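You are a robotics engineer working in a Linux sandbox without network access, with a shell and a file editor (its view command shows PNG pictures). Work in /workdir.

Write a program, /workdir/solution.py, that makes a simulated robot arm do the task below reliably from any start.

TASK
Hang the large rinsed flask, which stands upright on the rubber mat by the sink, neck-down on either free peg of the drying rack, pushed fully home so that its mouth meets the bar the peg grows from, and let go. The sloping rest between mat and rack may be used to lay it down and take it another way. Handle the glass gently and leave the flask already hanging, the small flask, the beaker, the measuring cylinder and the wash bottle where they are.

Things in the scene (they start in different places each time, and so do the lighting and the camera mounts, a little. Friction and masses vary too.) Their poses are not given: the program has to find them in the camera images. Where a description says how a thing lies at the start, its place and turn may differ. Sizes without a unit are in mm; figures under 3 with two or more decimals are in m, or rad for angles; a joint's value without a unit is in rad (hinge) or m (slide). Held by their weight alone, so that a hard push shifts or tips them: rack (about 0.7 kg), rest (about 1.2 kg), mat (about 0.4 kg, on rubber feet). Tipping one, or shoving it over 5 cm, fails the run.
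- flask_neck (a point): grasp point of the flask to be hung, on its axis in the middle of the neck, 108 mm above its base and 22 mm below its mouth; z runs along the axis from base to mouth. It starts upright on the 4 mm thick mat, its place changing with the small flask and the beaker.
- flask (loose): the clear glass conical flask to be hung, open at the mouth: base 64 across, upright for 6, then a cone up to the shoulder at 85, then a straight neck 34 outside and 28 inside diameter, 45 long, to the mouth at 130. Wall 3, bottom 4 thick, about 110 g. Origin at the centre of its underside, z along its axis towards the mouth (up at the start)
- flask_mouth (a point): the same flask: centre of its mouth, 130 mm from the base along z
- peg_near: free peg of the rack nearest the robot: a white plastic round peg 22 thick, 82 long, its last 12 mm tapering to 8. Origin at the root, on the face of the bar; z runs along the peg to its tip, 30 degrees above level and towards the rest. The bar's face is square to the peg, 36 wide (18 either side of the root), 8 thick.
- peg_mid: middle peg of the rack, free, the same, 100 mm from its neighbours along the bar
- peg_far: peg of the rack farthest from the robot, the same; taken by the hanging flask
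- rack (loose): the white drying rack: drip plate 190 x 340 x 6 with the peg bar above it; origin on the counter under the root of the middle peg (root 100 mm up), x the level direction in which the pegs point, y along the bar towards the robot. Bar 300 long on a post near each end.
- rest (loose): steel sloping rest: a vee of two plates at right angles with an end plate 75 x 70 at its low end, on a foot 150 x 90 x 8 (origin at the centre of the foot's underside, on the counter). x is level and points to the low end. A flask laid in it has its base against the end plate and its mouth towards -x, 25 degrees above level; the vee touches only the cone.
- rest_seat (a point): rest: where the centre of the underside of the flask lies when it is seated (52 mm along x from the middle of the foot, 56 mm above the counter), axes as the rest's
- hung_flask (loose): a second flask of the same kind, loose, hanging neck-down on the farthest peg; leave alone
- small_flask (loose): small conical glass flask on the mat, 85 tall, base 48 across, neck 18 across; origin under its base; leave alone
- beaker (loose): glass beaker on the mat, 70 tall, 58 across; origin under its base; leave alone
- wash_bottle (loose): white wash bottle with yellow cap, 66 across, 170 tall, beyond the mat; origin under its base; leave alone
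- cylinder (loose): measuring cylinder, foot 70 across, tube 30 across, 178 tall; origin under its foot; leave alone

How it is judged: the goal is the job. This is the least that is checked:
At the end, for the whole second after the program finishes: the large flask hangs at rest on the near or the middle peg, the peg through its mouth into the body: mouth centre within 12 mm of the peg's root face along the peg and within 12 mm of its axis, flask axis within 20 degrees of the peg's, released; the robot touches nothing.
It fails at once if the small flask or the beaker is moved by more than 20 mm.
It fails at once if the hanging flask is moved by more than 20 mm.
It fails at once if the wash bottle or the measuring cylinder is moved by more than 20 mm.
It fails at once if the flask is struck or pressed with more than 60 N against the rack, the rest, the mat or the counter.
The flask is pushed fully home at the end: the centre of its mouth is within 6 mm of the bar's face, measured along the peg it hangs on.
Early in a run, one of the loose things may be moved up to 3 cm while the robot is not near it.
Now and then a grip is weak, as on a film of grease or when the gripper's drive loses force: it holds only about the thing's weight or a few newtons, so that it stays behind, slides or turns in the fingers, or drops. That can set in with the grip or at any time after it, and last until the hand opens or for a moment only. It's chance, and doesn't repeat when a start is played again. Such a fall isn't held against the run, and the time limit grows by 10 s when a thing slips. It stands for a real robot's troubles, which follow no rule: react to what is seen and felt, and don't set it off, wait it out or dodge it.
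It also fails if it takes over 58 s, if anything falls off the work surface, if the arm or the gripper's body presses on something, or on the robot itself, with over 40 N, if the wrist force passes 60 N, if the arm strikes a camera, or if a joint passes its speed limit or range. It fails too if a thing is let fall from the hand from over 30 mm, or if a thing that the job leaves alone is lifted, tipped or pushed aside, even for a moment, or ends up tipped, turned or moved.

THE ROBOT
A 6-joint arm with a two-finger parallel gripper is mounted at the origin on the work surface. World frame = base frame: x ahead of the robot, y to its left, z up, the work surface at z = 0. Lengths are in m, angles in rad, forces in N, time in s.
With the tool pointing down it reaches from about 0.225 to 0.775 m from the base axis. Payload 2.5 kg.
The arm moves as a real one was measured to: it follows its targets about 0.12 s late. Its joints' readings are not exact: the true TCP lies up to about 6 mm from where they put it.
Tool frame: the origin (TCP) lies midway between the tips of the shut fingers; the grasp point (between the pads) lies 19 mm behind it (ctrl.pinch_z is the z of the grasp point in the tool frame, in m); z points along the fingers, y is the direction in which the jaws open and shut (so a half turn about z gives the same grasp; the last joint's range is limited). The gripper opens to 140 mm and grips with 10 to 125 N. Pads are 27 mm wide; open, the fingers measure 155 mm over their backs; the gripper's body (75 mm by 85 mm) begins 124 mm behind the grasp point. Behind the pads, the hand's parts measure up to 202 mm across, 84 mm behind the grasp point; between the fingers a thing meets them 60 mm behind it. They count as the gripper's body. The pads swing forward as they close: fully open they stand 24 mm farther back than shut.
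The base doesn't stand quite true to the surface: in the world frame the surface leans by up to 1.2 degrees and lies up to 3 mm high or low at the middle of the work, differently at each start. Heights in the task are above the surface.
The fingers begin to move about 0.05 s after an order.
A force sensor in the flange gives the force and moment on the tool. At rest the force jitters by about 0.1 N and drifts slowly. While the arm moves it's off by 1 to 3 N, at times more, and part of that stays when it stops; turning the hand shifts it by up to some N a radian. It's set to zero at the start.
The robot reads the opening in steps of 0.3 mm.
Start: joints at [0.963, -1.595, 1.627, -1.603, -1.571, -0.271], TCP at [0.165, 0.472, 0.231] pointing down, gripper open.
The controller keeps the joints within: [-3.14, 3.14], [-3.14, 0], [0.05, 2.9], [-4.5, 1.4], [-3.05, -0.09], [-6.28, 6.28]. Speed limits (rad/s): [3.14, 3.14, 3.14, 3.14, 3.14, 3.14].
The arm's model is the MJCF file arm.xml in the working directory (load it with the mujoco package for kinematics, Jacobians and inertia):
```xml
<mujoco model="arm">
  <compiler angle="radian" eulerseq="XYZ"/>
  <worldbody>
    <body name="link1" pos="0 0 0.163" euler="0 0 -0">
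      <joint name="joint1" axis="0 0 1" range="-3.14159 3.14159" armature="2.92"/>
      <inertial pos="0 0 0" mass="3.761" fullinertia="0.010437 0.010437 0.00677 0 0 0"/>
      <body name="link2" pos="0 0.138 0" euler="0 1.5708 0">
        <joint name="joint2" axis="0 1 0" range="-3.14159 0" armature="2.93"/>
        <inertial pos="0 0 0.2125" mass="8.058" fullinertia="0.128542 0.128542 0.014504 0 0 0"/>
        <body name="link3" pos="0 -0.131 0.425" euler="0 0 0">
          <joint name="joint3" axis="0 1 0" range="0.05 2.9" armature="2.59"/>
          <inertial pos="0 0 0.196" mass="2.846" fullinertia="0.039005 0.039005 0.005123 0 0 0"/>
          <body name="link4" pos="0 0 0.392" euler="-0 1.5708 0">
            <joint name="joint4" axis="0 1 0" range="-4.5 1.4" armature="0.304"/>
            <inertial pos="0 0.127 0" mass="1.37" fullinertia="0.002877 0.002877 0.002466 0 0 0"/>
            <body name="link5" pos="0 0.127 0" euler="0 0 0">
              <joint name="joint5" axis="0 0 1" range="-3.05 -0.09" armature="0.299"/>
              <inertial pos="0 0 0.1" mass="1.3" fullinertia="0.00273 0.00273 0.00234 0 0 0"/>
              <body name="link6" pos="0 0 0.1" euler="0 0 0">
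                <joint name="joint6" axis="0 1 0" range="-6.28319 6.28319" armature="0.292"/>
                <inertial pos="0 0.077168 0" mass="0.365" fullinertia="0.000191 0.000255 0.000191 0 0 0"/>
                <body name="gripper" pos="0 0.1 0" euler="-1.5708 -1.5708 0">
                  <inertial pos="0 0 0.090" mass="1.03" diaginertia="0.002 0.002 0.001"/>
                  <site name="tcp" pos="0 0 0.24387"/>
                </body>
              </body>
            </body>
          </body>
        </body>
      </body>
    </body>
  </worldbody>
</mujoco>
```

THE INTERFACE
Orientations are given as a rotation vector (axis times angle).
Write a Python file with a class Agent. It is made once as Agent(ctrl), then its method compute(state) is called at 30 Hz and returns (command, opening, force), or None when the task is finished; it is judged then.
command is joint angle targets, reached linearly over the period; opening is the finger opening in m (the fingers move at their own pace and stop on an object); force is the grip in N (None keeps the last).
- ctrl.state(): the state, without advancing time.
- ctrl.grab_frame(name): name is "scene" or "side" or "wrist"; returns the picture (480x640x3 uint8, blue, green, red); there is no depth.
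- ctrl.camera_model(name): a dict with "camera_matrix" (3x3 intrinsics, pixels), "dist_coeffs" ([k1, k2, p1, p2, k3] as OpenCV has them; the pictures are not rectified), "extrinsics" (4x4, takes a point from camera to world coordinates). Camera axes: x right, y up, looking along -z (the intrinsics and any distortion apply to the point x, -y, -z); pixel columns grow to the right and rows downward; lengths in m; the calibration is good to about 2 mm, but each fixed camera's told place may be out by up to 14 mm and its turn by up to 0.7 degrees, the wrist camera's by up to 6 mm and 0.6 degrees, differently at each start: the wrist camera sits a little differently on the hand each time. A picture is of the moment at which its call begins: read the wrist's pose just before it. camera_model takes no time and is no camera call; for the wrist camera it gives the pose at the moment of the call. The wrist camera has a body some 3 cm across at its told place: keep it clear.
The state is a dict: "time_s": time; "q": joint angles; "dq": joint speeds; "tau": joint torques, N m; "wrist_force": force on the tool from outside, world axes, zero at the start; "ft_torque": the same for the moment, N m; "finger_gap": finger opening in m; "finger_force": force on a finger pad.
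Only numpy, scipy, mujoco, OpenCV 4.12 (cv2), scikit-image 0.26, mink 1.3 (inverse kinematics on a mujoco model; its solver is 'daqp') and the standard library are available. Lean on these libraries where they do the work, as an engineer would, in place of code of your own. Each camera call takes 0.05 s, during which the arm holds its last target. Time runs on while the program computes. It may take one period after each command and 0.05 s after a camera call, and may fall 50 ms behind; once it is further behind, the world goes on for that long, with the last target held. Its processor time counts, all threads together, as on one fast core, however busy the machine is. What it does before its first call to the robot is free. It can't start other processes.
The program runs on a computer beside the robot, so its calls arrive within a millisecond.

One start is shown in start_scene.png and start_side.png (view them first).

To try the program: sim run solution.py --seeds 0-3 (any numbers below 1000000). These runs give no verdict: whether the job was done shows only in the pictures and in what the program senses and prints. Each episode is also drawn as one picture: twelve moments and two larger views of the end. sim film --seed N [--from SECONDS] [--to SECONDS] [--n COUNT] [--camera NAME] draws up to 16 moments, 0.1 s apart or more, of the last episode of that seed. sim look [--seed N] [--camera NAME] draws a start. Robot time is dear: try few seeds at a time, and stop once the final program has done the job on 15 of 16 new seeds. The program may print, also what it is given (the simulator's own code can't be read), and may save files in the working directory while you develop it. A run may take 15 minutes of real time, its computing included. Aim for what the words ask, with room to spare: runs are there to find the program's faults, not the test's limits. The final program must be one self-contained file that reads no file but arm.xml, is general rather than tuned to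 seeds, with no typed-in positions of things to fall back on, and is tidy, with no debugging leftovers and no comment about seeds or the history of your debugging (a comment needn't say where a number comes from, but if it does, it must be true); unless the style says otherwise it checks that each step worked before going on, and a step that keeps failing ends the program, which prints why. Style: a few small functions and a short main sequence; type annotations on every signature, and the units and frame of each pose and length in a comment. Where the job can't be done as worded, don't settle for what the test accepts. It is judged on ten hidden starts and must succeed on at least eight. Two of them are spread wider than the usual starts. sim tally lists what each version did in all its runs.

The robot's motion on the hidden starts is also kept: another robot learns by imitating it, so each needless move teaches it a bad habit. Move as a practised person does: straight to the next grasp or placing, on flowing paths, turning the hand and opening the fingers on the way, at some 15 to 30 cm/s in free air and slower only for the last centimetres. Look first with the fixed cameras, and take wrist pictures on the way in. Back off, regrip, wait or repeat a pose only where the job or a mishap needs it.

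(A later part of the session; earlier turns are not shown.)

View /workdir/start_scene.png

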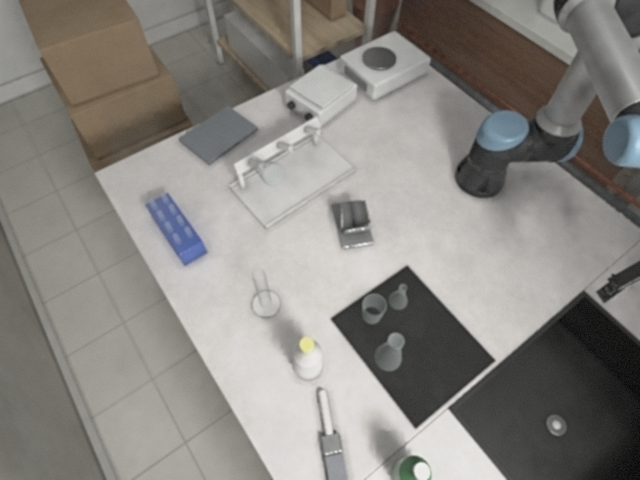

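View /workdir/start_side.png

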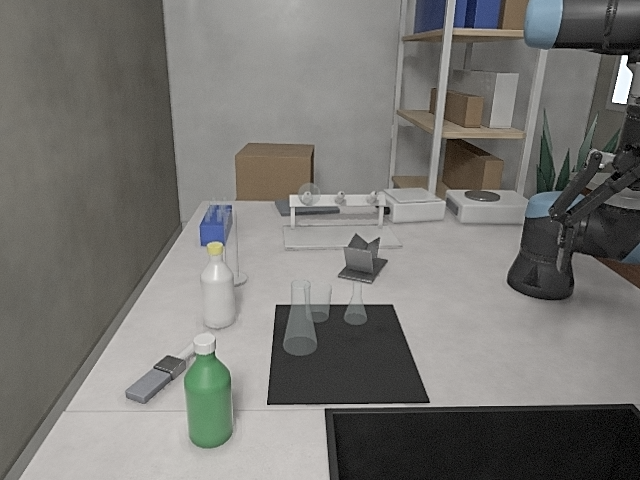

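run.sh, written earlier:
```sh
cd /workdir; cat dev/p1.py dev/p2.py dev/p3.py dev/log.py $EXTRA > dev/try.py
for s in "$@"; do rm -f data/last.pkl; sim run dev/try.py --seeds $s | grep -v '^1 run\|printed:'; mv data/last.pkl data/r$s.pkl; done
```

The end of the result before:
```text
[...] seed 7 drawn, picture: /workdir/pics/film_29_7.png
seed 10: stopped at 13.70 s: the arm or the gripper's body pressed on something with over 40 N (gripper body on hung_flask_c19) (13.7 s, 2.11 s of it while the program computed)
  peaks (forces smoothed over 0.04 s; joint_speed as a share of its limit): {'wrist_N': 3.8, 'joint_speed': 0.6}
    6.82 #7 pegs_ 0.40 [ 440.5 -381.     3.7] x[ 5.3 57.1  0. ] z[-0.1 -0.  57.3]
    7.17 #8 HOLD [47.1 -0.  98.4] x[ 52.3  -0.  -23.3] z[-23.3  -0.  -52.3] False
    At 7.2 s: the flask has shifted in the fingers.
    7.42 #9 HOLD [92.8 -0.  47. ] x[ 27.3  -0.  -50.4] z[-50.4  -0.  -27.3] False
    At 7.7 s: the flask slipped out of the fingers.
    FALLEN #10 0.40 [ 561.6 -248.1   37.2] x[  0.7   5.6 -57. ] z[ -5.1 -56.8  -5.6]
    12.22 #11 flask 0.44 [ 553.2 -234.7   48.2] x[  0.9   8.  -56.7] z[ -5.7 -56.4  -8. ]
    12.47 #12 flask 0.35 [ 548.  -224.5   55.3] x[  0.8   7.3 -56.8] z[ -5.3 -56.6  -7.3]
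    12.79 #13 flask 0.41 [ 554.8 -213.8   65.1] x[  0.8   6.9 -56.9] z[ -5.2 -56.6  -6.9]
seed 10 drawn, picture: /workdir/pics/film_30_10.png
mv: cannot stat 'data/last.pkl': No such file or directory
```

```bash
cd /workdir; PYTHONPATH=dev python - <<'E'
from ed import *
rep('''        flask, score = find_fallen(robot.look(4), centre)
''','''        flask, score = find_fallen(look_past_rack(robot, scene, 4), centre)
''')
rep('''        view = robot.look()
        flask, score = track(''','''        view = look_past_rack(robot, scene)
        flask, score = track(''')
rep("def reach_for_neck",'''def look_past_rack(robot: Robot, scene: Scene, frames: int = 1) -> View:
    """A wrist picture without the flask on the far peg, which must not be mistaken for ours."""
    view = robot.look(frames)
    hull, _ = join(ring(-0.008, BASE_RADIUS + 0.010, 12), ring(FLASK_LENGTH, NECK_RADIUS + 0.008, 12))
    view.hide(apply(hanging(scene.rack @ pose(-2 * PEG_SPACING * Y), 0), hull[0]))
    return view


def reach_for_neck''')
rep("def mouth_on_peg",'''def hanging(rack: Pose, gap: float) -> Pose:
    """The same flask once let go: it sags about the middle of its neck."""
    return on_peg(rack, gap) @ pose(0.108 * Z, -SAG * Y) @ pose(-0.108 * Z)


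def mouth_on_peg''')
rep("view, gaps, mid_neck = robot.look(2), np.arange(-0.004, 0.05, 0.0005), pose(0.108 * Z)","view, gaps = robot.look(2), np.arange(-0.004, 0.05, 0.0005)")
rep("[on_peg(scene.rack, gap) for gap in gaps]) @ mid_neck @ pose(turn=-SAG * Y) @ inv(mid_neck)","[hanging(scene.rack, gap) for gap in gaps])")
rep("        cv2.fillConvexPoly(","        if rays[:, 2].min() > 0.01:\n            cv2.fillConvexPoly(")
save()
E
cat > dev/drop.sh <<'E'
cd /workdir; cat > dev/tam.py <<F
def TAMPER(r,st,c): return (c[0],$4,10.) if $2<st['time_s']<$2+$3 and c[1]==0 else c
_fa=find_again
def find_again(robot,scene):
    LOG['rack']=scene.rack;c=apply(scene.flask,.05*Z)*(1,1,0);LOG['centre']=c;robot.opening=WIDE_OPEN;print('centre',c*1000)
    for o in (0*Z,-.12*X):
        yield from robot.follow(Path(robot.target,pose(c+o+.27*Z+.08*Y,-np.pi/2*Z)@pose(turn=np.pi*X),leave=max(0,.2-robot.target[2,3])*Z))
        yield from robot.wait(.2);robot.look(4)
    raise Failure('data')
F
EXTRA=dev/tam.py bash dev/run.sh $1 | grep -v 'pads_\|survey\|#[3-6] '; cp data/r$1.pkl data/rd$1.pkl
E
bash dev/drop.sh 10 7.0 3 0.037; bash dev/drop.sh 12 5.0 3 0.035; bash dev/drop.sh 13 5.5 3 0.035; bash dev/drop.sh 14 6.0 3 0.0343; bash dev/drop.sh 15 6.4 3 0.035
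cat > dev/t11.py <<'E'
from v2 import *
I=[]
for s in sys.argv[1:]:
    L=load('d'+s)
    if 'centre' not in L: continue
    for i in (-2,-1):
        r,v0=masked(L,i);v=look_past_rack(r,Scene(L['rack'],None));v.im=v0.im;t=time.time();f,sc=find_fallen(v,L['centre']);print(s,i,round(sc,2),f[:3,3],f[:3,2],round(time.time()-t,1))
        I.append(draw(v,[(flask_outline,f)],1,(640,480),(320,240)))
    I.append(enh(v).im)
sheet(I,3,'pics/a.png')
E
python dev/t11.py 10 12 13 14 15
```

View /workdir/pics/a.png

```text
seed 10: stopped at 9.36 s: the arm or the gripper's body pressed on something with over 40 N (arm wrist2 on hung_flask_c0) (9.36 s, 0.2 s of it while the program computed)
  peaks (forces smoothed over 0.04 s; joint_speed as a share of its limit): {'wrist_N': 3.77, 'joint_speed': 0.6}
    6.72 #7 pegs_ 0.40 [ 440.5 -381.     3.7] x[ 5.2 57.1  0. ] z[-0.1 -0.  57.3]
    7.03 #8 pegs_ 0.78 [ 441.1 -380.4    3.5] x[ 5.4 57.   0.3] z[-0.5 -0.3 57.3]
    7.38 #9 HOLD [35.3 -0.  98.9] x[ 54.5  -0.  -17.7] z[-17.7  -0.  -54.5] False
    At 7.4 s: the flask has shifted in the fingers.
    7.63 #10 HOLD [ 59.7  -0.  -82.7] x[-45.5  -0.  -34.9] z[-34.9  -0.   45.5] False
seed 10 drawn, picture: /workdir/pics/film_31_10.png
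seed 12: ran (12.31 s, 0.24 s of it while the program computed)
  peaks (forces smoothed over 0.04 s; joint_speed as a share of its limit): {'wrist_N': 2.44, 'joint_speed': 0.57}
    6.89 #7 HOLD [ 20.2  -0.  108.2] x[56.6 -0.  -9. ] z[ -9.   -0.  -56.6] False
    At 6.9 s: the flask has shifted in the fingers.
    7.14 #8 HOLD [95.5 -0.  48.4] x[ 27.3  -0.  -50.4] z[-50.4  -0.  -27.3] False
    At 8.1 s: the flask slipped out of the fingers.
    centre [ 414.7 -159.7    0. ]
    Stopped: data.
seed 12 drawn, picture: /workdir/pics/film_32_12.png
seed 13: ran (13.15 s, 0.32 s of it while the program computed)
  peaks (forces smoothed over 0.04 s; joint_speed as a share of its limit): {'wrist_N': 3.32, 'joint_speed': 0.63}
    6.77 #7 HOLD [31.6 -0.  87.5] x[ 54.5  -0.  -17.7] z[-17.7  -0.  -54.5] False
    At 6.8 s: the flask has shifted in the fingers.
    7.02 #8 HOLD [80.  -0.  45.5] x[ 29.9  -0.  -48.9] z[-48.9  -0.  -29.9] False
    At 8.7 s: the flask slipped out of the fingers.
    centre [408.7 155.7   0. ]
    Stopped: data.
seed 13 drawn, picture: /workdir/pics/film_33_13.png
seed 14: ran (13.82 s, 0.16 s of it while the program computed)
  peaks (forces smoothed over 0.04 s; joint_speed as a share of its limit): {'wrist_N': 2.39, 'joint_speed': 0.53}
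    6.78 #7 HOLD [ 31.4  -0.  117.9] x[ 55.7  -0.  -13.4] z[-13.4  -0.  -55.7] False
    At 6.8 s: the flask has shifted in the fingers.
    7.03 #8 HOLD [106.9  -0.   47.7] x[ 24.7  -0.  -51.7] z[-51.7  -0.  -24.7] False
    At 9.2 s: the flask slipped out of the fingers.
    centre [523.6 149.1   0. ]
    Stopped: data.
seed 14 drawn, picture: /workdir/pics/film_34_14.png
seed 15: ran (14.7 s, 0.23 s of it while the program computed)
  peaks (forces smoothed over 0.04 s; joint_speed as a share of its limit): {'wrist_N': 2.17, 'joint_speed': 0.56}
    6.85 #7 HOLD [70.6 -0.  87. ] x[ 45.5  -0.  -34.9] z[-34.9  -0.  -45.5] False
    At 6.8 s: the flask has shifted in the fingers.
    7.10 #8 HOLD [112.1   0.  -20.8] x[ -9.   -0.  -56.6] z[-56.6  -0.    9. ] False
    At 9.5 s: the flask slipped out of the fingers.
    centre [531.9 207.7   0. ]
    Stopped: data.
seed 15 drawn, picture: /workdir/pics/film_35_15.png
12 -2 0.49 [0.4908 0.0293 0.0376] [-0.287  -0.9485 -0.134 ] 3.1
12 -1 0.42 [ 0.3675 -0.0785  0.0635] [ 0.8987 -0.1496  0.4124] 3.0
13 -2 0.75 [0.4956 0.1428 0.0418] [ 0.5304  0.8383 -0.1265] 2.5
13 -1 0.75 [0.4954 0.143  0.0407] [ 0.5294  0.839  -0.126 ] 2.5
14 -2 0.44 [0.4351 0.2329 0.06  ] [0.0092 0.8941 0.4479] 3.3
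14 -1 0.43 [0.7701 0.0791 0.0596] [-0.8912  0.1663  0.422 ] 3.0
15 -2 0.46 [0.4328 0.2557 0.0575] [0.0011 0.8963 0.4434] 2.8
15 -1 0.46 [0.7652 0.4332 0.0583] [-0.8345 -0.3379  0.4352] 2.8
mv: cannot stat 'data/last.pkl': No such file or directory
```

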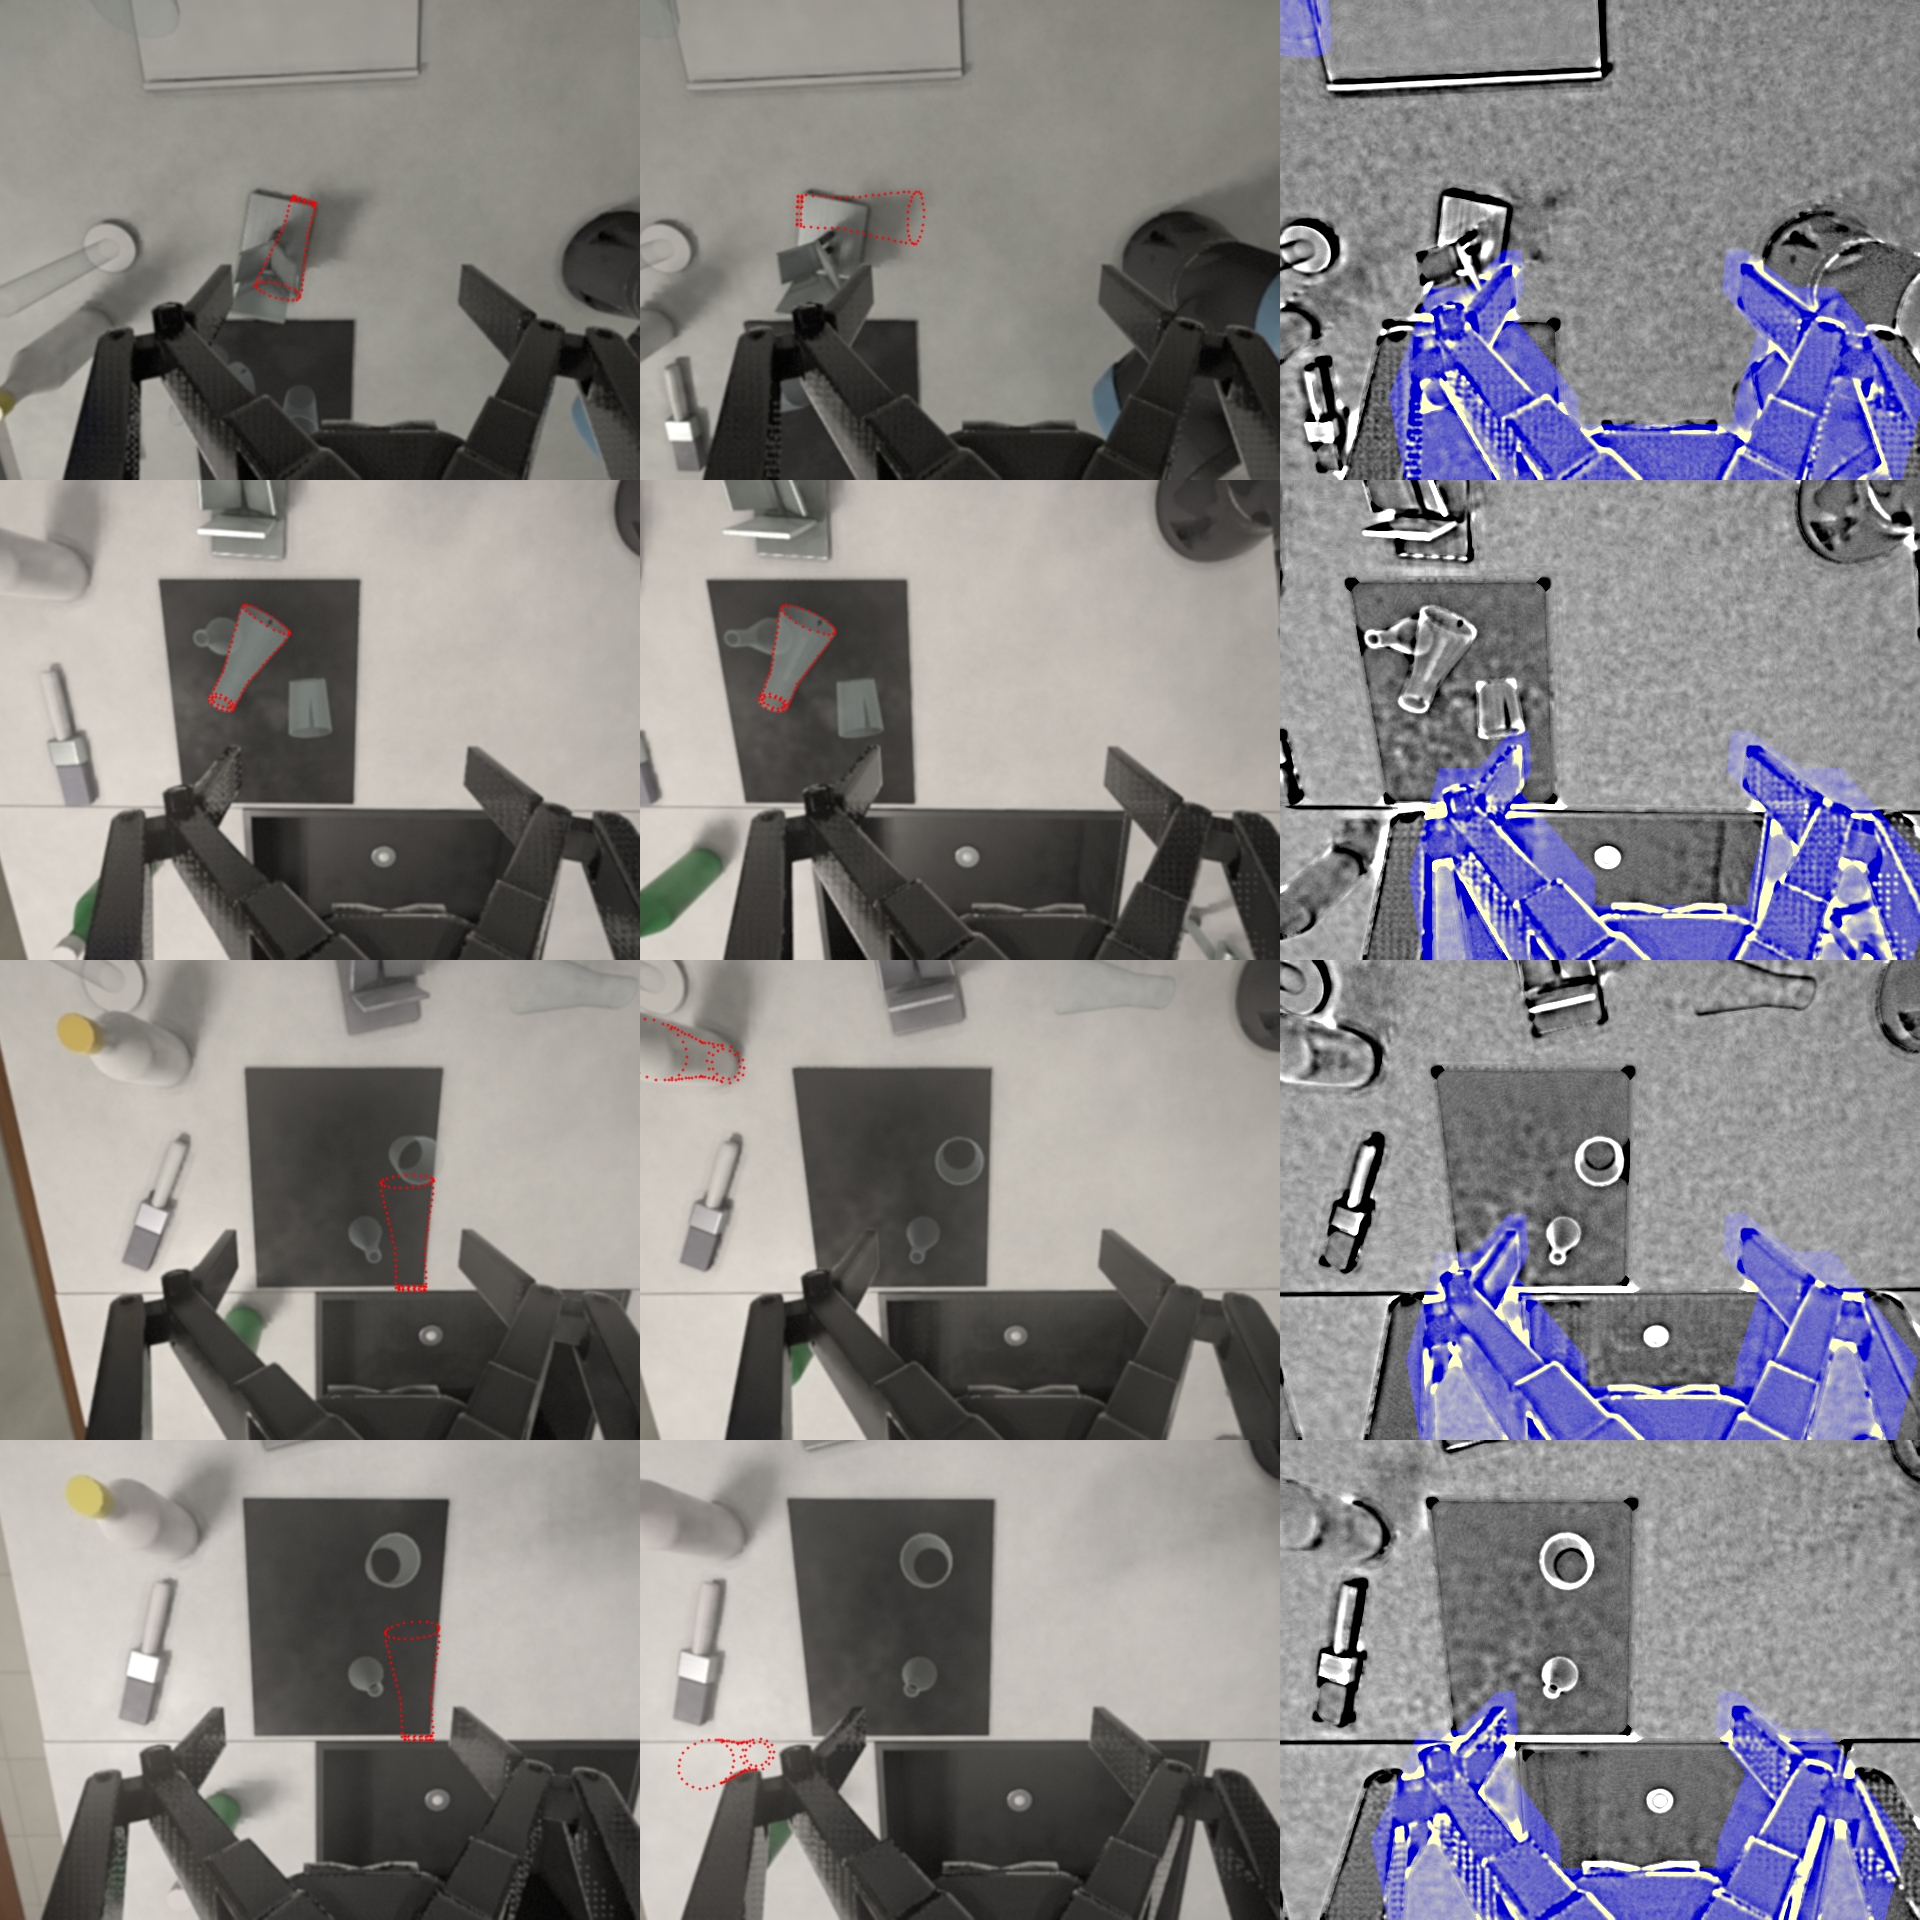

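```bash
cd /workdir; rm data/rd10.pkl; cat > dev/piv.sh <<'E'
cd /workdir; cat > dev/tam.py <<F
OP=[.0334]
def TAMPER(r,st,c):
    if $2<st['time_s']<$2+$3 and c[1]==0:
        OP[0]+=np.clip((st['finger_force']-$4)*4e-6,-2e-5,2e-5); return (c[0],OP[0],10.)
    return c
def check_hold(*a): pass
def push_home(robot,scene):
    for i in range(8): yield from robot.wait(.25); robot.look(); print(round(robot.state['time_s'],1),robot.state['finger_force'],OP)
    raise Failure('data')
F
EXTRA=dev/tam.py bash dev/run.sh $1 | grep -v 'pads_\|survey\|#[3-9] '; cp data/r$1.pkl data/rp$1.pkl
E
bash dev/piv.sh 14 7.2 3.5 3
cat > dev/t12.py <<'E'
from v2 import *
I=[]
for s in (12,13,14,15):
    L=load(f'd{s}');n,vs,g,r,sc=L['fits'][-1];I.append(draw(VV(L,*vs[-1]),[(flask_outline,r)],1.3,(240,400),(340,250)))
L=load('p14')
for i in range(10,len(L['pics'])): I.append(draw(VV(L,i),[],1.3,(240,400),(340,250)))
sheet(I,6,'pics/a.png')
E
python dev/t12.py
```

View /workdir/pics/a.png

```text
seed 14: ran (11.61 s, 0.31 s of it while the program computed)
  peaks (forces smoothed over 0.04 s; joint_speed as a share of its limit): {'wrist_N': 3.34, 'joint_speed': 0.53}
    8.0 8.313476275652647 [np.float64(0.03383999999999998)]
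    8.4 6.296277560759336 [np.float64(0.03397817598708345)]
    8.7 3.820706281112507 [np.float64(0.03406071887052617)]
    9.0 0.0 [np.float64(0.03400825443665987)]
    9.3 0.0 [np.float64(0.03391357615103133)]
    9.6 0.0 [np.float64(0.03381757615103134)]
    9.9 0.0 [np.float64(0.03372157615103136)]
    10.3 0.0 [np.float64(0.03362557615103137)]
    Stopped: data.
seed 14 drawn, picture: /workdir/pics/film_36_14.png
```

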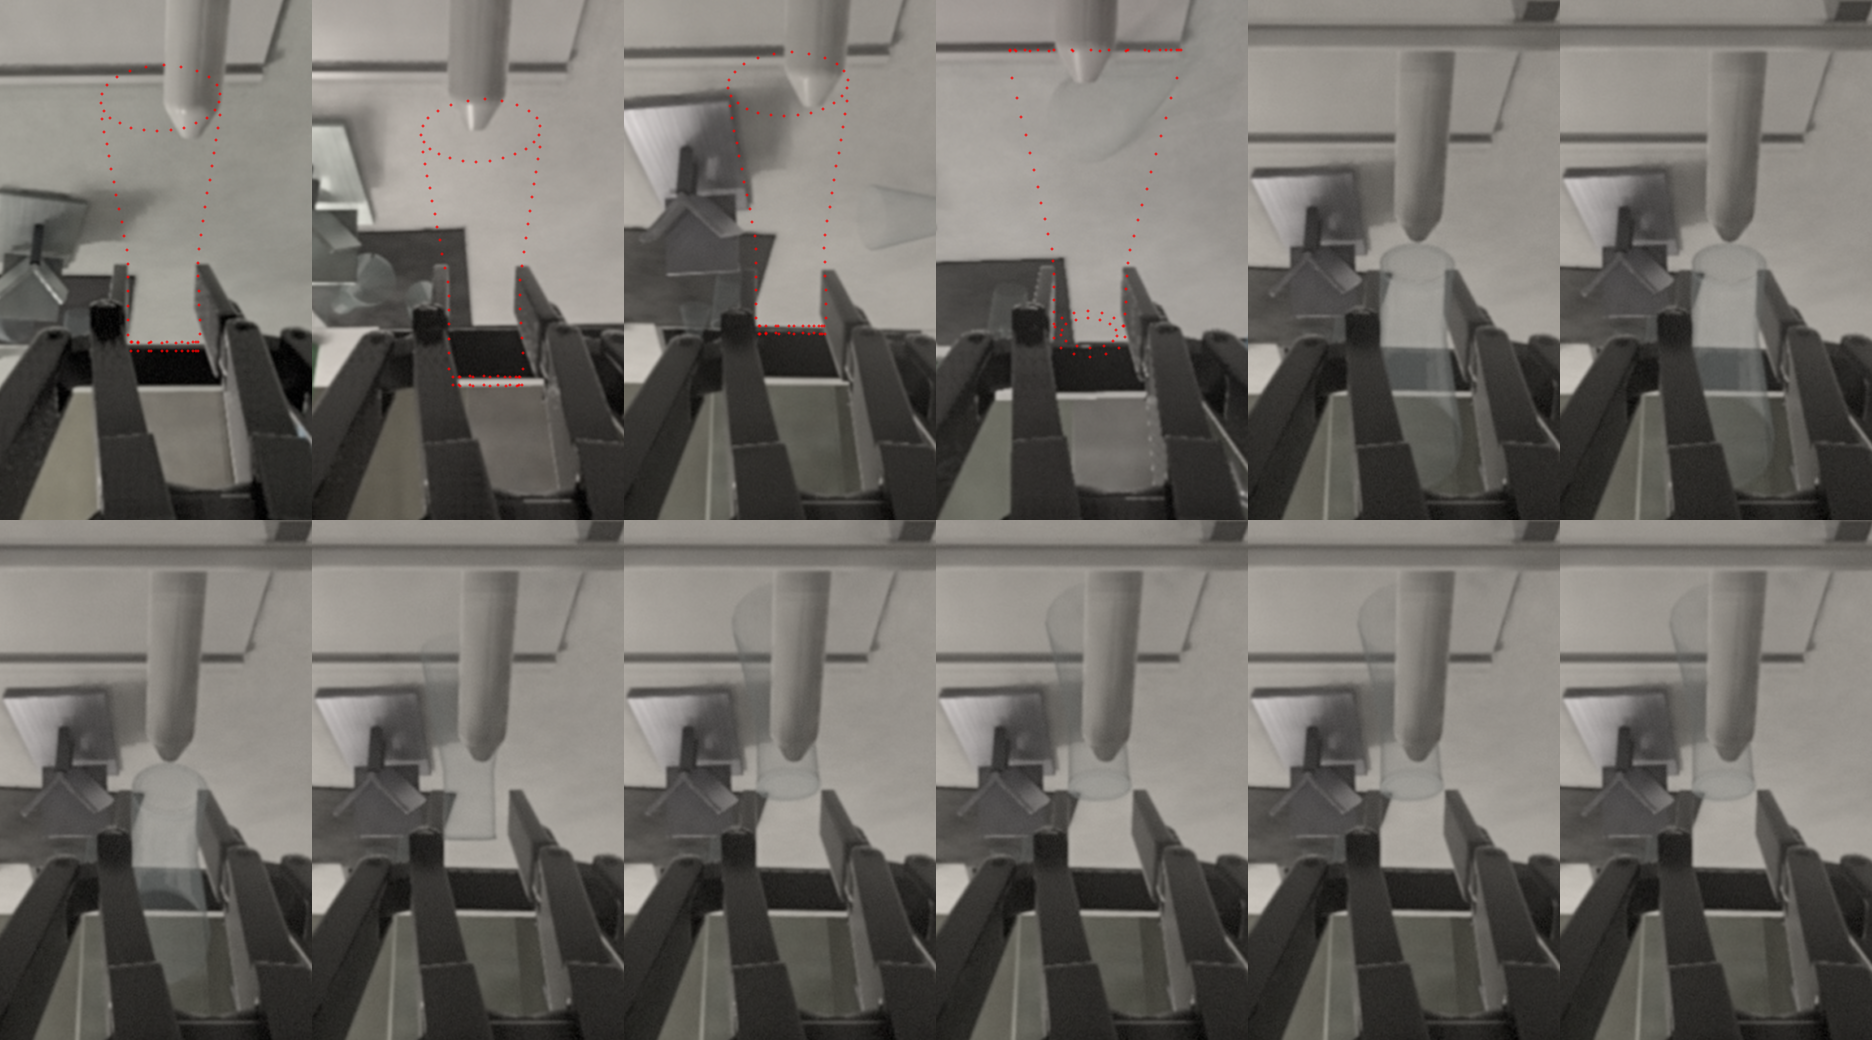

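```bash
cd /workdir; PYTHONPATH=dev python - <<'E'
from ed import *
rep("SIDE_DIP, TOP_DIP = np.radians([15, 70])  # lean of the fingers towards the flask's base","DIP = np.radians(15)  # lean of the fingers towards the flask's base\nSTEEP_DIP = np.radians(24)  # for a flask standing off its spot, where the rest may be under the hand")
rep("BUMP_FORCE = 14.0","BUMP_FORCE = 14.0  # sudden change of the wrist force that halts a move\nCAMERA_CLEARANCE = 0.062  # least distance of the wrist camera from the axis of joint 4")
fn('flask_outline','''
def rim(eyes: Array, z: float, radius: float, count: int) -> tuple[Array, Array]:
    """A ring that is thinned out when seen edge-on, where any straight edge would match it."""
    points, directions = ring(z, radius, count)
    oval = np.abs(eyes[:, 2] - z) > 0.2 * norm(eyes[:, :2], axis=1)
    return points, directions * (oval[:, None] | (np.arange(count) % 4 == 0))[..., None]


def flask_outline(eyes: Array) -> tuple[Array, Array]:
    """Sides, base, and both edges of the rolled lip."""
    lip, along = rim(eyes, 0.128, 0.0158, 14)
    bead = 0.0019 * unit(np.cross(along, lip - eyes[:, None]))
    return join(flanks(eyes, FLASK_PROFILE, (11, 6)), rim(eyes, 0, BASE_RADIUS, 24),
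                (lip + bead, along), (lip - bead, along))


def rough_outline(eyes: Array) -> tuple[Array, Array]:
    """A sparse flask outline for wide searches."""
    return join(flanks(eyes, FLASK_PROFILE, (7, 4)), rim(eyes, 0, BASE_RADIUS, 11),
                rim(eyes, FLASK_LENGTH, NECK_RADIUS, 6))
''')
rep("dip, reach = TOP_DIP if strayed else SIDE_DIP,","dip, reach = STEEP_DIP if strayed else DIP,")
rep("grasp_pose(scene.flask, SIDE_DIP)","grasp_pose(scene.flask, DIP)")
rep('''    if not can_hang(scene.held):
        raise Mishap("the flask has to be taken another way")
''','')
rep('''    `goal` may be changed on the way; the change is blended in over the rest of the path.
''','''    `goal` may be changed on the way; the change is blended in over the rest of the path.
    `spin` is a part of the turn that is to be made about the hand's own z.
''')
rep("def __init__(self, start: Pose, goal: Pose, leave: Array = 0 * Z, arrive: Array = 0 * Z) -> None:","def __init__(self, start: Pose, goal: Pose, leave: Array = 0 * Z, arrive: Array = 0 * Z,\n                 spin: float = 0.0) -> None:")
rep("self.turn = turn_between(start, goal)","self.turn, self.spin = turn_between(start, goal @ pose(turn=-spin * Z)), spin * Z")
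rep("(1.5 * norm(self.turn) + 1e-6)","(1.5 * norm(self.turn + self.spin) + 1e-6)")
rep("        hand = self.start @ pose(turn=self.turn * share ** 2 * (3 - 2 * share)) @ pose(turn=self.change[3:])","        share *= share * (3 - 2 * share)\n        hand = self.start @ pose(turn=share * self.turn) @ pose(turn=share * self.spin) @ pose(turn=self.change[3:])")
rep("    def contact_force",'''    def unwinding(self) -> float:
        """The spin that brings the last joint back towards the middle of its range."""
        return np.clip(self.q[5], -1, 2) - self.q[5]

    def contact_force''')
rep("        periods = int(",'''        wrist = self.arm.get_transform_frame_to_world("link4", "body").as_matrix()
        if norm((inv(wrist) @ target @ self.mount)[(0, 2), 3]) < CAMERA_CLEARANCE:
            raise Failure("the wrist camera would strike the forearm")
        periods = int(''')
fn('check_hold','''
def shifted_hold(robot: Robot, held: Pose, view: View) -> Pose | None:
    """The flask's new pose in the hand frame, if a wrist picture shows that it has slid or turned."""
    view = copy(view)
    view.camera = robot.mount
    turns = np.radians(np.arange(0, 145, 1.5)) - dip_of(held)
    slides = np.arange(-0.02, 0.012, 0.001)
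    holds = (swivel(pose(), Y, turns)[:, None] @ held @ pose(np.outer(slides, Z))).reshape(-1, 4, 4)
    scores = match([view], flask_outline, holds)
    unchanged = np.outer(np.abs(turns) < 0.07, np.abs(slides) < 0.0035).ravel()
    return holds[scores.argmax()] if scores.max() > scores[unchanged].max() + 0.06 else None


def dip_of(held: Pose) -> float:
    return np.arctan2(-held[2, 2], held[0, 2])
''')
rep("bar_edge[0] > 0.013 and 0 < -held[2, 2] < 0.5","bar_edge[0] > 0.0135 and dip_of(held) < np.radians(30)")
rep('''        check_hold(robot, scene, view)
        if not can_hang(scene.held):
''','''        if shifted_hold(robot, scene.held, view) is not None:
''')
rep("(CARRY_HEIGHT - robot.target[2, 3]) * Z, -0.1 * entry[:3, 2])","(CARRY_HEIGHT - robot.target[2, 3]) * Z, -0.1 * entry[:3, 2],\n                    robot.unwinding())")
fn('set_down','''
def update_hold(robot: Robot, scene: Scene) -> Steps:
    """Stop and see how the flask now sits in the fingers."""
    yield from robot.wait(0.3)
    if (held := shifted_hold(robot, scene.held, robot.look(3))) is not None:
        scene.held = held


def set_down(robot: Robot, scene: Scene) -> Steps:
    """Stand the held flask back on its spot, lowering it until the mat is felt."""
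    leaning_back = dip_of(scene.held) > np.radians(80)  # then the hand stays on the rack's side
    spot = scene.spot @ pose(turn=-np.pi / 2 * Z) if leaning_back else facing_hand(scene.spot)
    rise = max(0, CARRY_HEIGHT + 0.03 - robot.target[2, 3]) * Z
    yield from robot.follow(Path(robot.target, pose(0.14 * Z) @ spot @ inv(scene.held), leave=rise))
    yield from update_hold(robot, scene)
    yield from robot.follow(Path(robot.target, pose(0.015 * Z) @ spot @ inv(scene.held), arrive=0.12 * Z))
    yield from robot.wait(0.2)
    free = robot.state["wrist_force"][2]
    for _ in range(60):
        yield from robot.step(pose(-0.0005 * Z) @ robot.target)
        if robot.state["wrist_force"][2] > free + 1.6:
            break
    yield from robot.step(robot.hand())
''')
fn('find_fallen','''
def find_fallen(view: View, centre: Array) -> Pose | None:
    """A flask that stands or else lies on the counter around a point, if the picture shows one."""
    standing = pose(MAT_HEIGHT * Z)
    lying = swivel(pose(), Z, np.radians(np.arange(0, 360, 10))) @ pose((-0.06, 0, 0.036), np.radians(97) * Y)
    for attitudes, step in ((standing, 0.005), (lying, 0.008)):
        poses = spread(attitudes, centre[0] + span(0.28, step), centre[1] + span(0.28, step))
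        scores, found = match([view], rough_outline, poses, 1.8), []
        for _ in range(8):
            guess = poses[scores.argmax()]
            found.append(track([view], flask_outline, guess, (0.006, 0.006, 0), 0.08, [0.004] * 3 + [0.03] * 3)[0])
            scores[(norm((poses - guess)[:, :3, 3], axis=1) < 0.025) & (poses[:, :3, 2] @ guess[:3, 2] > 0.9)] = -1
        scores = match([view], rough_outline, np.array(found))
        if scores.max() > 0.5:
            return found[scores.argmax()]
    return None
''')
fn('find_again','''
def find_again(robot: Robot, scene: Scene) -> Steps:
    """Look obliquely down at where the flask was lost, then before the rack, then at the mat."""
    robot.opening = WIDE_OPEN
    yield from robot.wait(0.2)
    for place in (apply(scene.flask, 0.05 * Z), apply(scene.rack, 0.15 * X + 0.1 * Y), scene.spot[:3, 3]):
        lookout = grasp_pose(pose((max(place[0], 0.45), place[1], 0)), np.radians(50)) @ pose((-0.05, 0, -0.22))
        rise = max(0, 0.24 - robot.target[2, 3]) * Z
        yield from robot.follow(Path(robot.target, lookout, leave=rise, spin=robot.unwinding()))
        yield from robot.wait(0.2)
        if (flask := find_fallen(look_past_rack(robot, scene, 4), place)) is not None:
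            scene.flask = flask
            return
    raise Failure("the flask is nowhere to be seen")
''')
fn('recover','''
def recover(robot: Robot, scene: Scene) -> Steps:
    """After a mishap, end up with a good hold on the flask, or an open hand and its place known."""
    if scene.held is not None and robot.grips_neck():
        if is_threaded(scene.rack, robot.target @ scene.held):
            gap = mouth_on_peg(scene.rack, robot.target @ scene.held)[2]
            yield from robot.shift((gap - ENTRY - 0.03) * on_peg(scene.rack, 0)[:3, 2])
        yield from update_hold(robot, scene)
        if can_hang(scene.held):
            return
        yield from set_down(robot, scene)
        yield from let_go(robot, scene)
    elif scene.held is not None:
        scene.flask, scene.held = robot.hand() @ scene.held, None
    if is_threaded(scene.rack, scene.flask):
        if robot.opening == 0:
            yield from let_go(robot, scene)
        if gap_seen(robot, scene) is not None:
            yield from regrip_on_peg(robot, scene)
            return
    yield from find_again(robot, scene)
''')
rep("    spot: Pose | None = None  # where it was first taken from, a free place on the mat\n","    spot: Pose  # where it first stood, a free place on the mat\n    touched: bool = False  # whether the fingers have closed on it yet\n")
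rep("return Scene(rack, flask)","return Scene(rack, flask, spot=flask)")
rep("standing and scene.spot is not None and","standing and")
rep("0.05 if scene.spot is None else 0.01","0.01 if scene.touched else 0.05")
rep("(0.3 if scene.spot is None else 0.2)","0.3")
rep("    if scene.spot is None:\n        scene.spot = pose(scene.flask[:3, 3])","    if not scene.touched:\n        scene.touched, scene.spot = True, pose(scene.flask[:3, 3])")
rep("        readings.append(held",'''        if not robot.grips_neck():
            raise Mishap("the flask slipped out of the fingers")
        readings.append(held''')
save()
s=open('dev/log.py').read()
a=s.index('_ch=check');b=s.index('_ph=')
s=s[:a]+'''_ch=shifted_hold
def shifted_hold(r,h,v):
    n=_ch(r,h,v); LOG['fits'].append(('flask_outline',[(v.id,r.mount)],h,h if n is None else n,0))
    if n is not None: print(f"{r.state['time_s']:.2f} #{v.id} HOLD",ps(n),round(dip_of(n)*57.3),can_hang(n))
    return n
def dump(): pickle.dump(dict(LOG,mount=ROB[0].mount),open('data/last.pkl','wb'))
'''+s[b:]
a=s.index('_ff=');b=s.index('_A=Agent')
s=s[:a]+'''_ff=find_fallen
def find_fallen(v,c):
    global fit
    k=fit;fit=_fit;r=_ff(v,c);fit=k;LOG.setdefault('fallen',[]).append((v.id,c,v.gradient))
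    if r is None: print('FALLEN none',v.id)
    else: sc=match([v],rough_outline,r[None])[0];LOG['fits'].append(('flask_outline',[(v.id,v.camera)],c,r,sc));print('FALLEN #%d %.2f'%(v.id,sc),ps(r))
    dump();return r
'''+s[b:]
open('dev/log.py','w').write(s)
E
cat > dev/t13.py <<'E'
from v2 import *
import glob
H=inv(grasp_pose(pose((.5,.2,0)),DIP))@facing_hand(pose((.5,.2,0)))@pose(SIGHT_OFFSET)
def mg(r,v,held):
    v.camera=r.mount;turns=np.radians(np.arange(0,145,1.5))-dip_of(held);sl=np.arange(-.02,.012,.001)
    m=match([v],flask_outline,(swivel(pose(),Y,turns)[:,None]@held@pose(np.outer(sl,Z))).reshape(-1,4,4)).reshape(len(turns),-1);u=np.outer(abs(turns)<.07,abs(sl)<.0035);i,j=np.unravel_index(m.argmax(),m.shape)
    return f'| {m[u].max():.2f} {m[~u].max():.2f} far{m[abs(turns)>.3].max():.2f} {turns[i]*57.3:4.0f} {sl[j]*1000:3.0f} '
for s in sys.argv[1:]:
    L=load(s);fs=[f for f in L['fits'] if f[4]==0];h=fs[0][2] if fs else H
    print(s,''.join(mg(*masked(L,i),h) for i in ([f[1][0][0] for f in fs[:3]] or (11,12,13))))
E
python dev/t13.py 0 1 2 3 4 5 6 7 8 9 10 11 d12 d13 d14 d15 p14
cat > dev/t14.py <<'E'
from v2 import *
d=pickle.load(open('data/s0.pkl','rb'));S.CAMERA_CLEARANCE=0
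def chk(r,path):
    c=[];z=[];Q=[]
    try:
      for q,_,_ in r.follow(path):
        D=r.arm.data;l=D.xmat[4].reshape(3,3).T@((r.target@r.mount)[:3,3]-D.xpos[4]);c.append(np.hypot(l[0],l[2]));Q.append(q)
    except Failure as e: return 'FAIL'
    r.speed=0;Q=np.array(Q);return '%.1fs c%3.0f q3 %.1f q6 %4.1f|'%(len(c)/30,min(c)*1000,Q[:,2].max(),q[5])
rk=pose((.47,-.33,0),1.5*Z);e=on_peg(rk,ENTRY);f0=pose((.5,.25,.004));H=inv(grasp_pose(f0,DIP))@facing_hand(f0)
for p in [(.33,-.15),(.45,.05),(.58,.3)]:
  for h in (None,0,60,120,150,180,240,300):
    r=Robot(C(d));g=grasp_pose(f0,DIP);chk(r,Path(r.target,g));o=''
    if p[1]<.2: chk(r,Path(r.target,e@inv(H),.15*Z,-.1*e[:3,2]))
    o+=chk(r,Path(r.target,grasp_pose(pose((max(p[0],.45),p[1],0)),np.radians(50))@pose((-.05,0,-.22)),leave=(.24-r.target[2,3])*Z))
    f=pose((*p,0))@(pose() if h is None else pose(turn=np.radians(h)*Z)@pose((-.06,0,.036),np.radians(97)*Y));g=grasp_pose(f,DIP if h is not None else STEEP_DIP)
    o+=chk(r,Path(r.target,g,arrive=(Z-g[:3,2])*.08));o+=chk(r,Path(r.target,e@inv(facing_hand(f))@g,(.26-g[2,3])*Z,-.1*e[:3,2],r.unwinding()));print(p,h,o)
E
python dev/t14.py
```

```text
0 | 0.24 0.19 far0.15   -2   2 | 0.24 0.20 far0.14    0   1 | 0.23 0.22 far0.13    0  -3 
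1 | 0.13 0.15 far0.09    2  -4 | 0.17 0.16 far0.15    0   0 | 0.30 0.42 far0.30   11 -19 
2 | 0.24 0.20 far0.20   -2   1 | 0.26 0.21 far0.19   -2   1 | 0.29 0.22 far0.14   -2   1 
3 | 0.25 0.28 far0.28  122 -14 | 0.23 0.27 far0.25    8   0 | 0.17 0.23 far0.18    6   1 
4 | 0.28 0.21 far0.15   -0   3 | 0.25 0.21 far0.12   -2   3 | 0.29 0.24 far0.16   -0   3 
5 | 0.27 0.22 far0.22   -2   1 | 0.29 0.23 far0.20   -2   1 | 0.28 0.25 far0.18    0   1 
6 | 0.35 0.30 far0.15   -2   2 | 0.34 0.26 far0.17   -2   2 | 0.31 0.25 far0.16    2   2 
7 | 0.35 0.26 far0.12    0   2 | 0.34 0.27 far0.18    0   2 | 0.30 0.26 far0.16   -2   2 
8 | 0.20 0.21 far0.13    6 -20 | 0.20 0.22 far0.13    2  -7 | 0.30 0.47 far0.36    9 -11 
9 | 0.18 0.21 far0.21   24 -10 | 0.18 0.18 far0.18   23 -20 | 0.25 0.43 far0.43   18 -18 
10 | 0.26 0.20 far0.18   -2   2 | 0.31 0.23 far0.16   -2   1 | 0.30 0.22 far0.15   -2   1 
11 | 0.29 0.25 far0.23   -2   2 | 0.30 0.23 far0.22   -2   2 | 0.29 0.24 far0.16   -2   2 
d12 | 0.04 0.14 far0.14  126  -5 | 0.07 0.15 far0.15  126  -4 
d13 | 0.01 0.12 far0.12   93  11 | 0.02 0.10 far0.10   99  10 
d14 | 0.08 0.17 far0.17   89 -18 | 0.04 0.20 far0.20  128 -15 
d15 | 0.03 0.18 far0.18  113  -8 | 0.06 0.13 far0.13  125  -3 
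p14 | 0.36 0.30 far0.27    0   0 | 0.29 0.28 far0.27    3   0 | 0.05 0.18 far0.18   90 -20 
(0.33, -0.15) None 2.2s c107 q3 1.9 q6  1.7|1.7s c 90 q3 2.6 q6  1.6|3.6s c116 q3 2.6 q6  0.3|
(0.33, -0.15) 0 2.2s c107 q3 1.9 q6  1.7|2.6s c107 q3 2.0 q6 -0.5|3.2s c209 q3 2.0 q6  0.4|
(0.33, -0.15) 60 2.2s c107 q3 1.9 q6  1.7|3.6s c107 q3 2.3 q6 -1.4|4.6s c175 q3 2.3 q6  0.4|
(0.33, -0.15) 120 2.2s c107 q3 1.9 q6  1.7|3.7s c 80 q3 2.7 q6  3.6|4.4s c120 q3 2.7 q6  0.4|
(0.33, -0.15) 150 2.2s c107 q3 1.9 q6  1.7|3.2s c 97 q3 2.8 q6  2.6|3.6s c132 q3 2.8 q6  0.4|
(0.33, -0.15) 180 2.2s c107 q3 1.9 q6  1.7|2.8s c107 q3 2.7 q6  1.8|2.9s c173 q3 2.7 q6  0.4|
(0.33, -0.15) 240 2.2s c107 q3 1.9 q6  1.7|2.2s c107 q3 2.3 q6  0.8|2.0s c212 q3 2.3 q6  0.4|
(0.33, -0.15) 300 2.2s c107 q3 1.9 q6  1.7|2.1s c107 q3 2.0 q6  0.2|2.0s c218 q3 2.0 q6  0.4|
(0.45, 0.05) None 2.5s c106 q3 2.1 q6  1.8|1.6s c106 q3 2.4 q6  1.4|3.3s c132 q3 2.4 q6  0.3|
(0.45, 0.05) 0 2.5s c106 q3 2.1 q6  1.8|2.4s c106 q3 2.0 q6 -0.1|2.9s c218 q3 1.7 q6  0.4|
(0.45, 0.05) 60 2.5s c106 q3 2.1 q6  1.8|3.1s c106 q3 2.0 q6 -0.9|4.1s c196 q3 1.9 q6  0.4|
(0.45, 0.05) 120 2.5s c106 q3 2.1 q6  1.8|4.2s c106 q3 2.3 q6 -2.0|5.4s c147 q3 2.3 q6  0.4|
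(0.45, 0.05) 150 2.5s c106 q3 2.1 q6  1.8|3.7s c 83 q3 2.5 q6  3.6|3.6s c120 q3 2.5 q6  0.4|
(0.45, 0.05) 180 2.5s c106 q3 2.1 q6  1.8|3.2s c101 q3 2.6 q6  2.9|3.1s c125 q3 2.6 q6  0.4|
(0.45, 0.05) 240 2.5s c106 q3 2.1 q6  1.8|2.4s c106 q3 2.4 q6  1.5|2.3s c187 q3 2.4 q6  0.4|
(0.45, 0.05) 300 2.5s c106 q3 2.1 q6  1.8|2.1s c106 q3 2.0 q6  0.6|2.4s c217 q3 1.9 q6  0.4|
(0.58, 0.3) None 1.8s c110 q3 2.1 q6  1.7|1.6s c109 q3 1.8 q6  1.5|3.3s c126 q3 2.0 q6  0.3|
(0.58, 0.3) 0 1.8s c110 q3 2.1 q6  1.7|2.3s c110 q3 1.4 q6  0.2|3.4s c217 q3 1.7 q6  0.4|
(0.58, 0.3) 60 1.8s c110 q3 2.1 q6  1.7|2.9s c110 q3 1.4 q6 -0.6|3.9s c207 q3 1.7 q6  0.4|
(0.58, 0.3) 120 1.8s c110 q3 2.1 q6  1.7|4.0s c110 q3 1.6 q6 -1.6|4.4s c120 q3 2.4 q6 -5.9|
(0.58, 0.3) 150 1.8s c110 q3 2.1 q6  1.7|4.0s c 77 q3 1.9 q6  4.1|3.9s c120 q3 1.9 q6  0.4|
(0.58, 0.3) 180 1.8s c110 q3 2.1 q6  1.7|3.4s c 90 q3 2.1 q6  3.5|3.3s c120 q3 2.1 q6  0.4|
(0.58, 0.3) 240 1.8s c110 q3 2.1 q6  1.7|2.5s c110 q3 2.0 q6  2.2|3.2s c152 q3 2.0 q6  0.4|
(0.58, 0.3) 300 1.8s c110 q3 2.1 q6  1.7|2.1s c110 q3 1.5 q6  1.0|3.3s c205 q3 1.7 q6  0.4|
```

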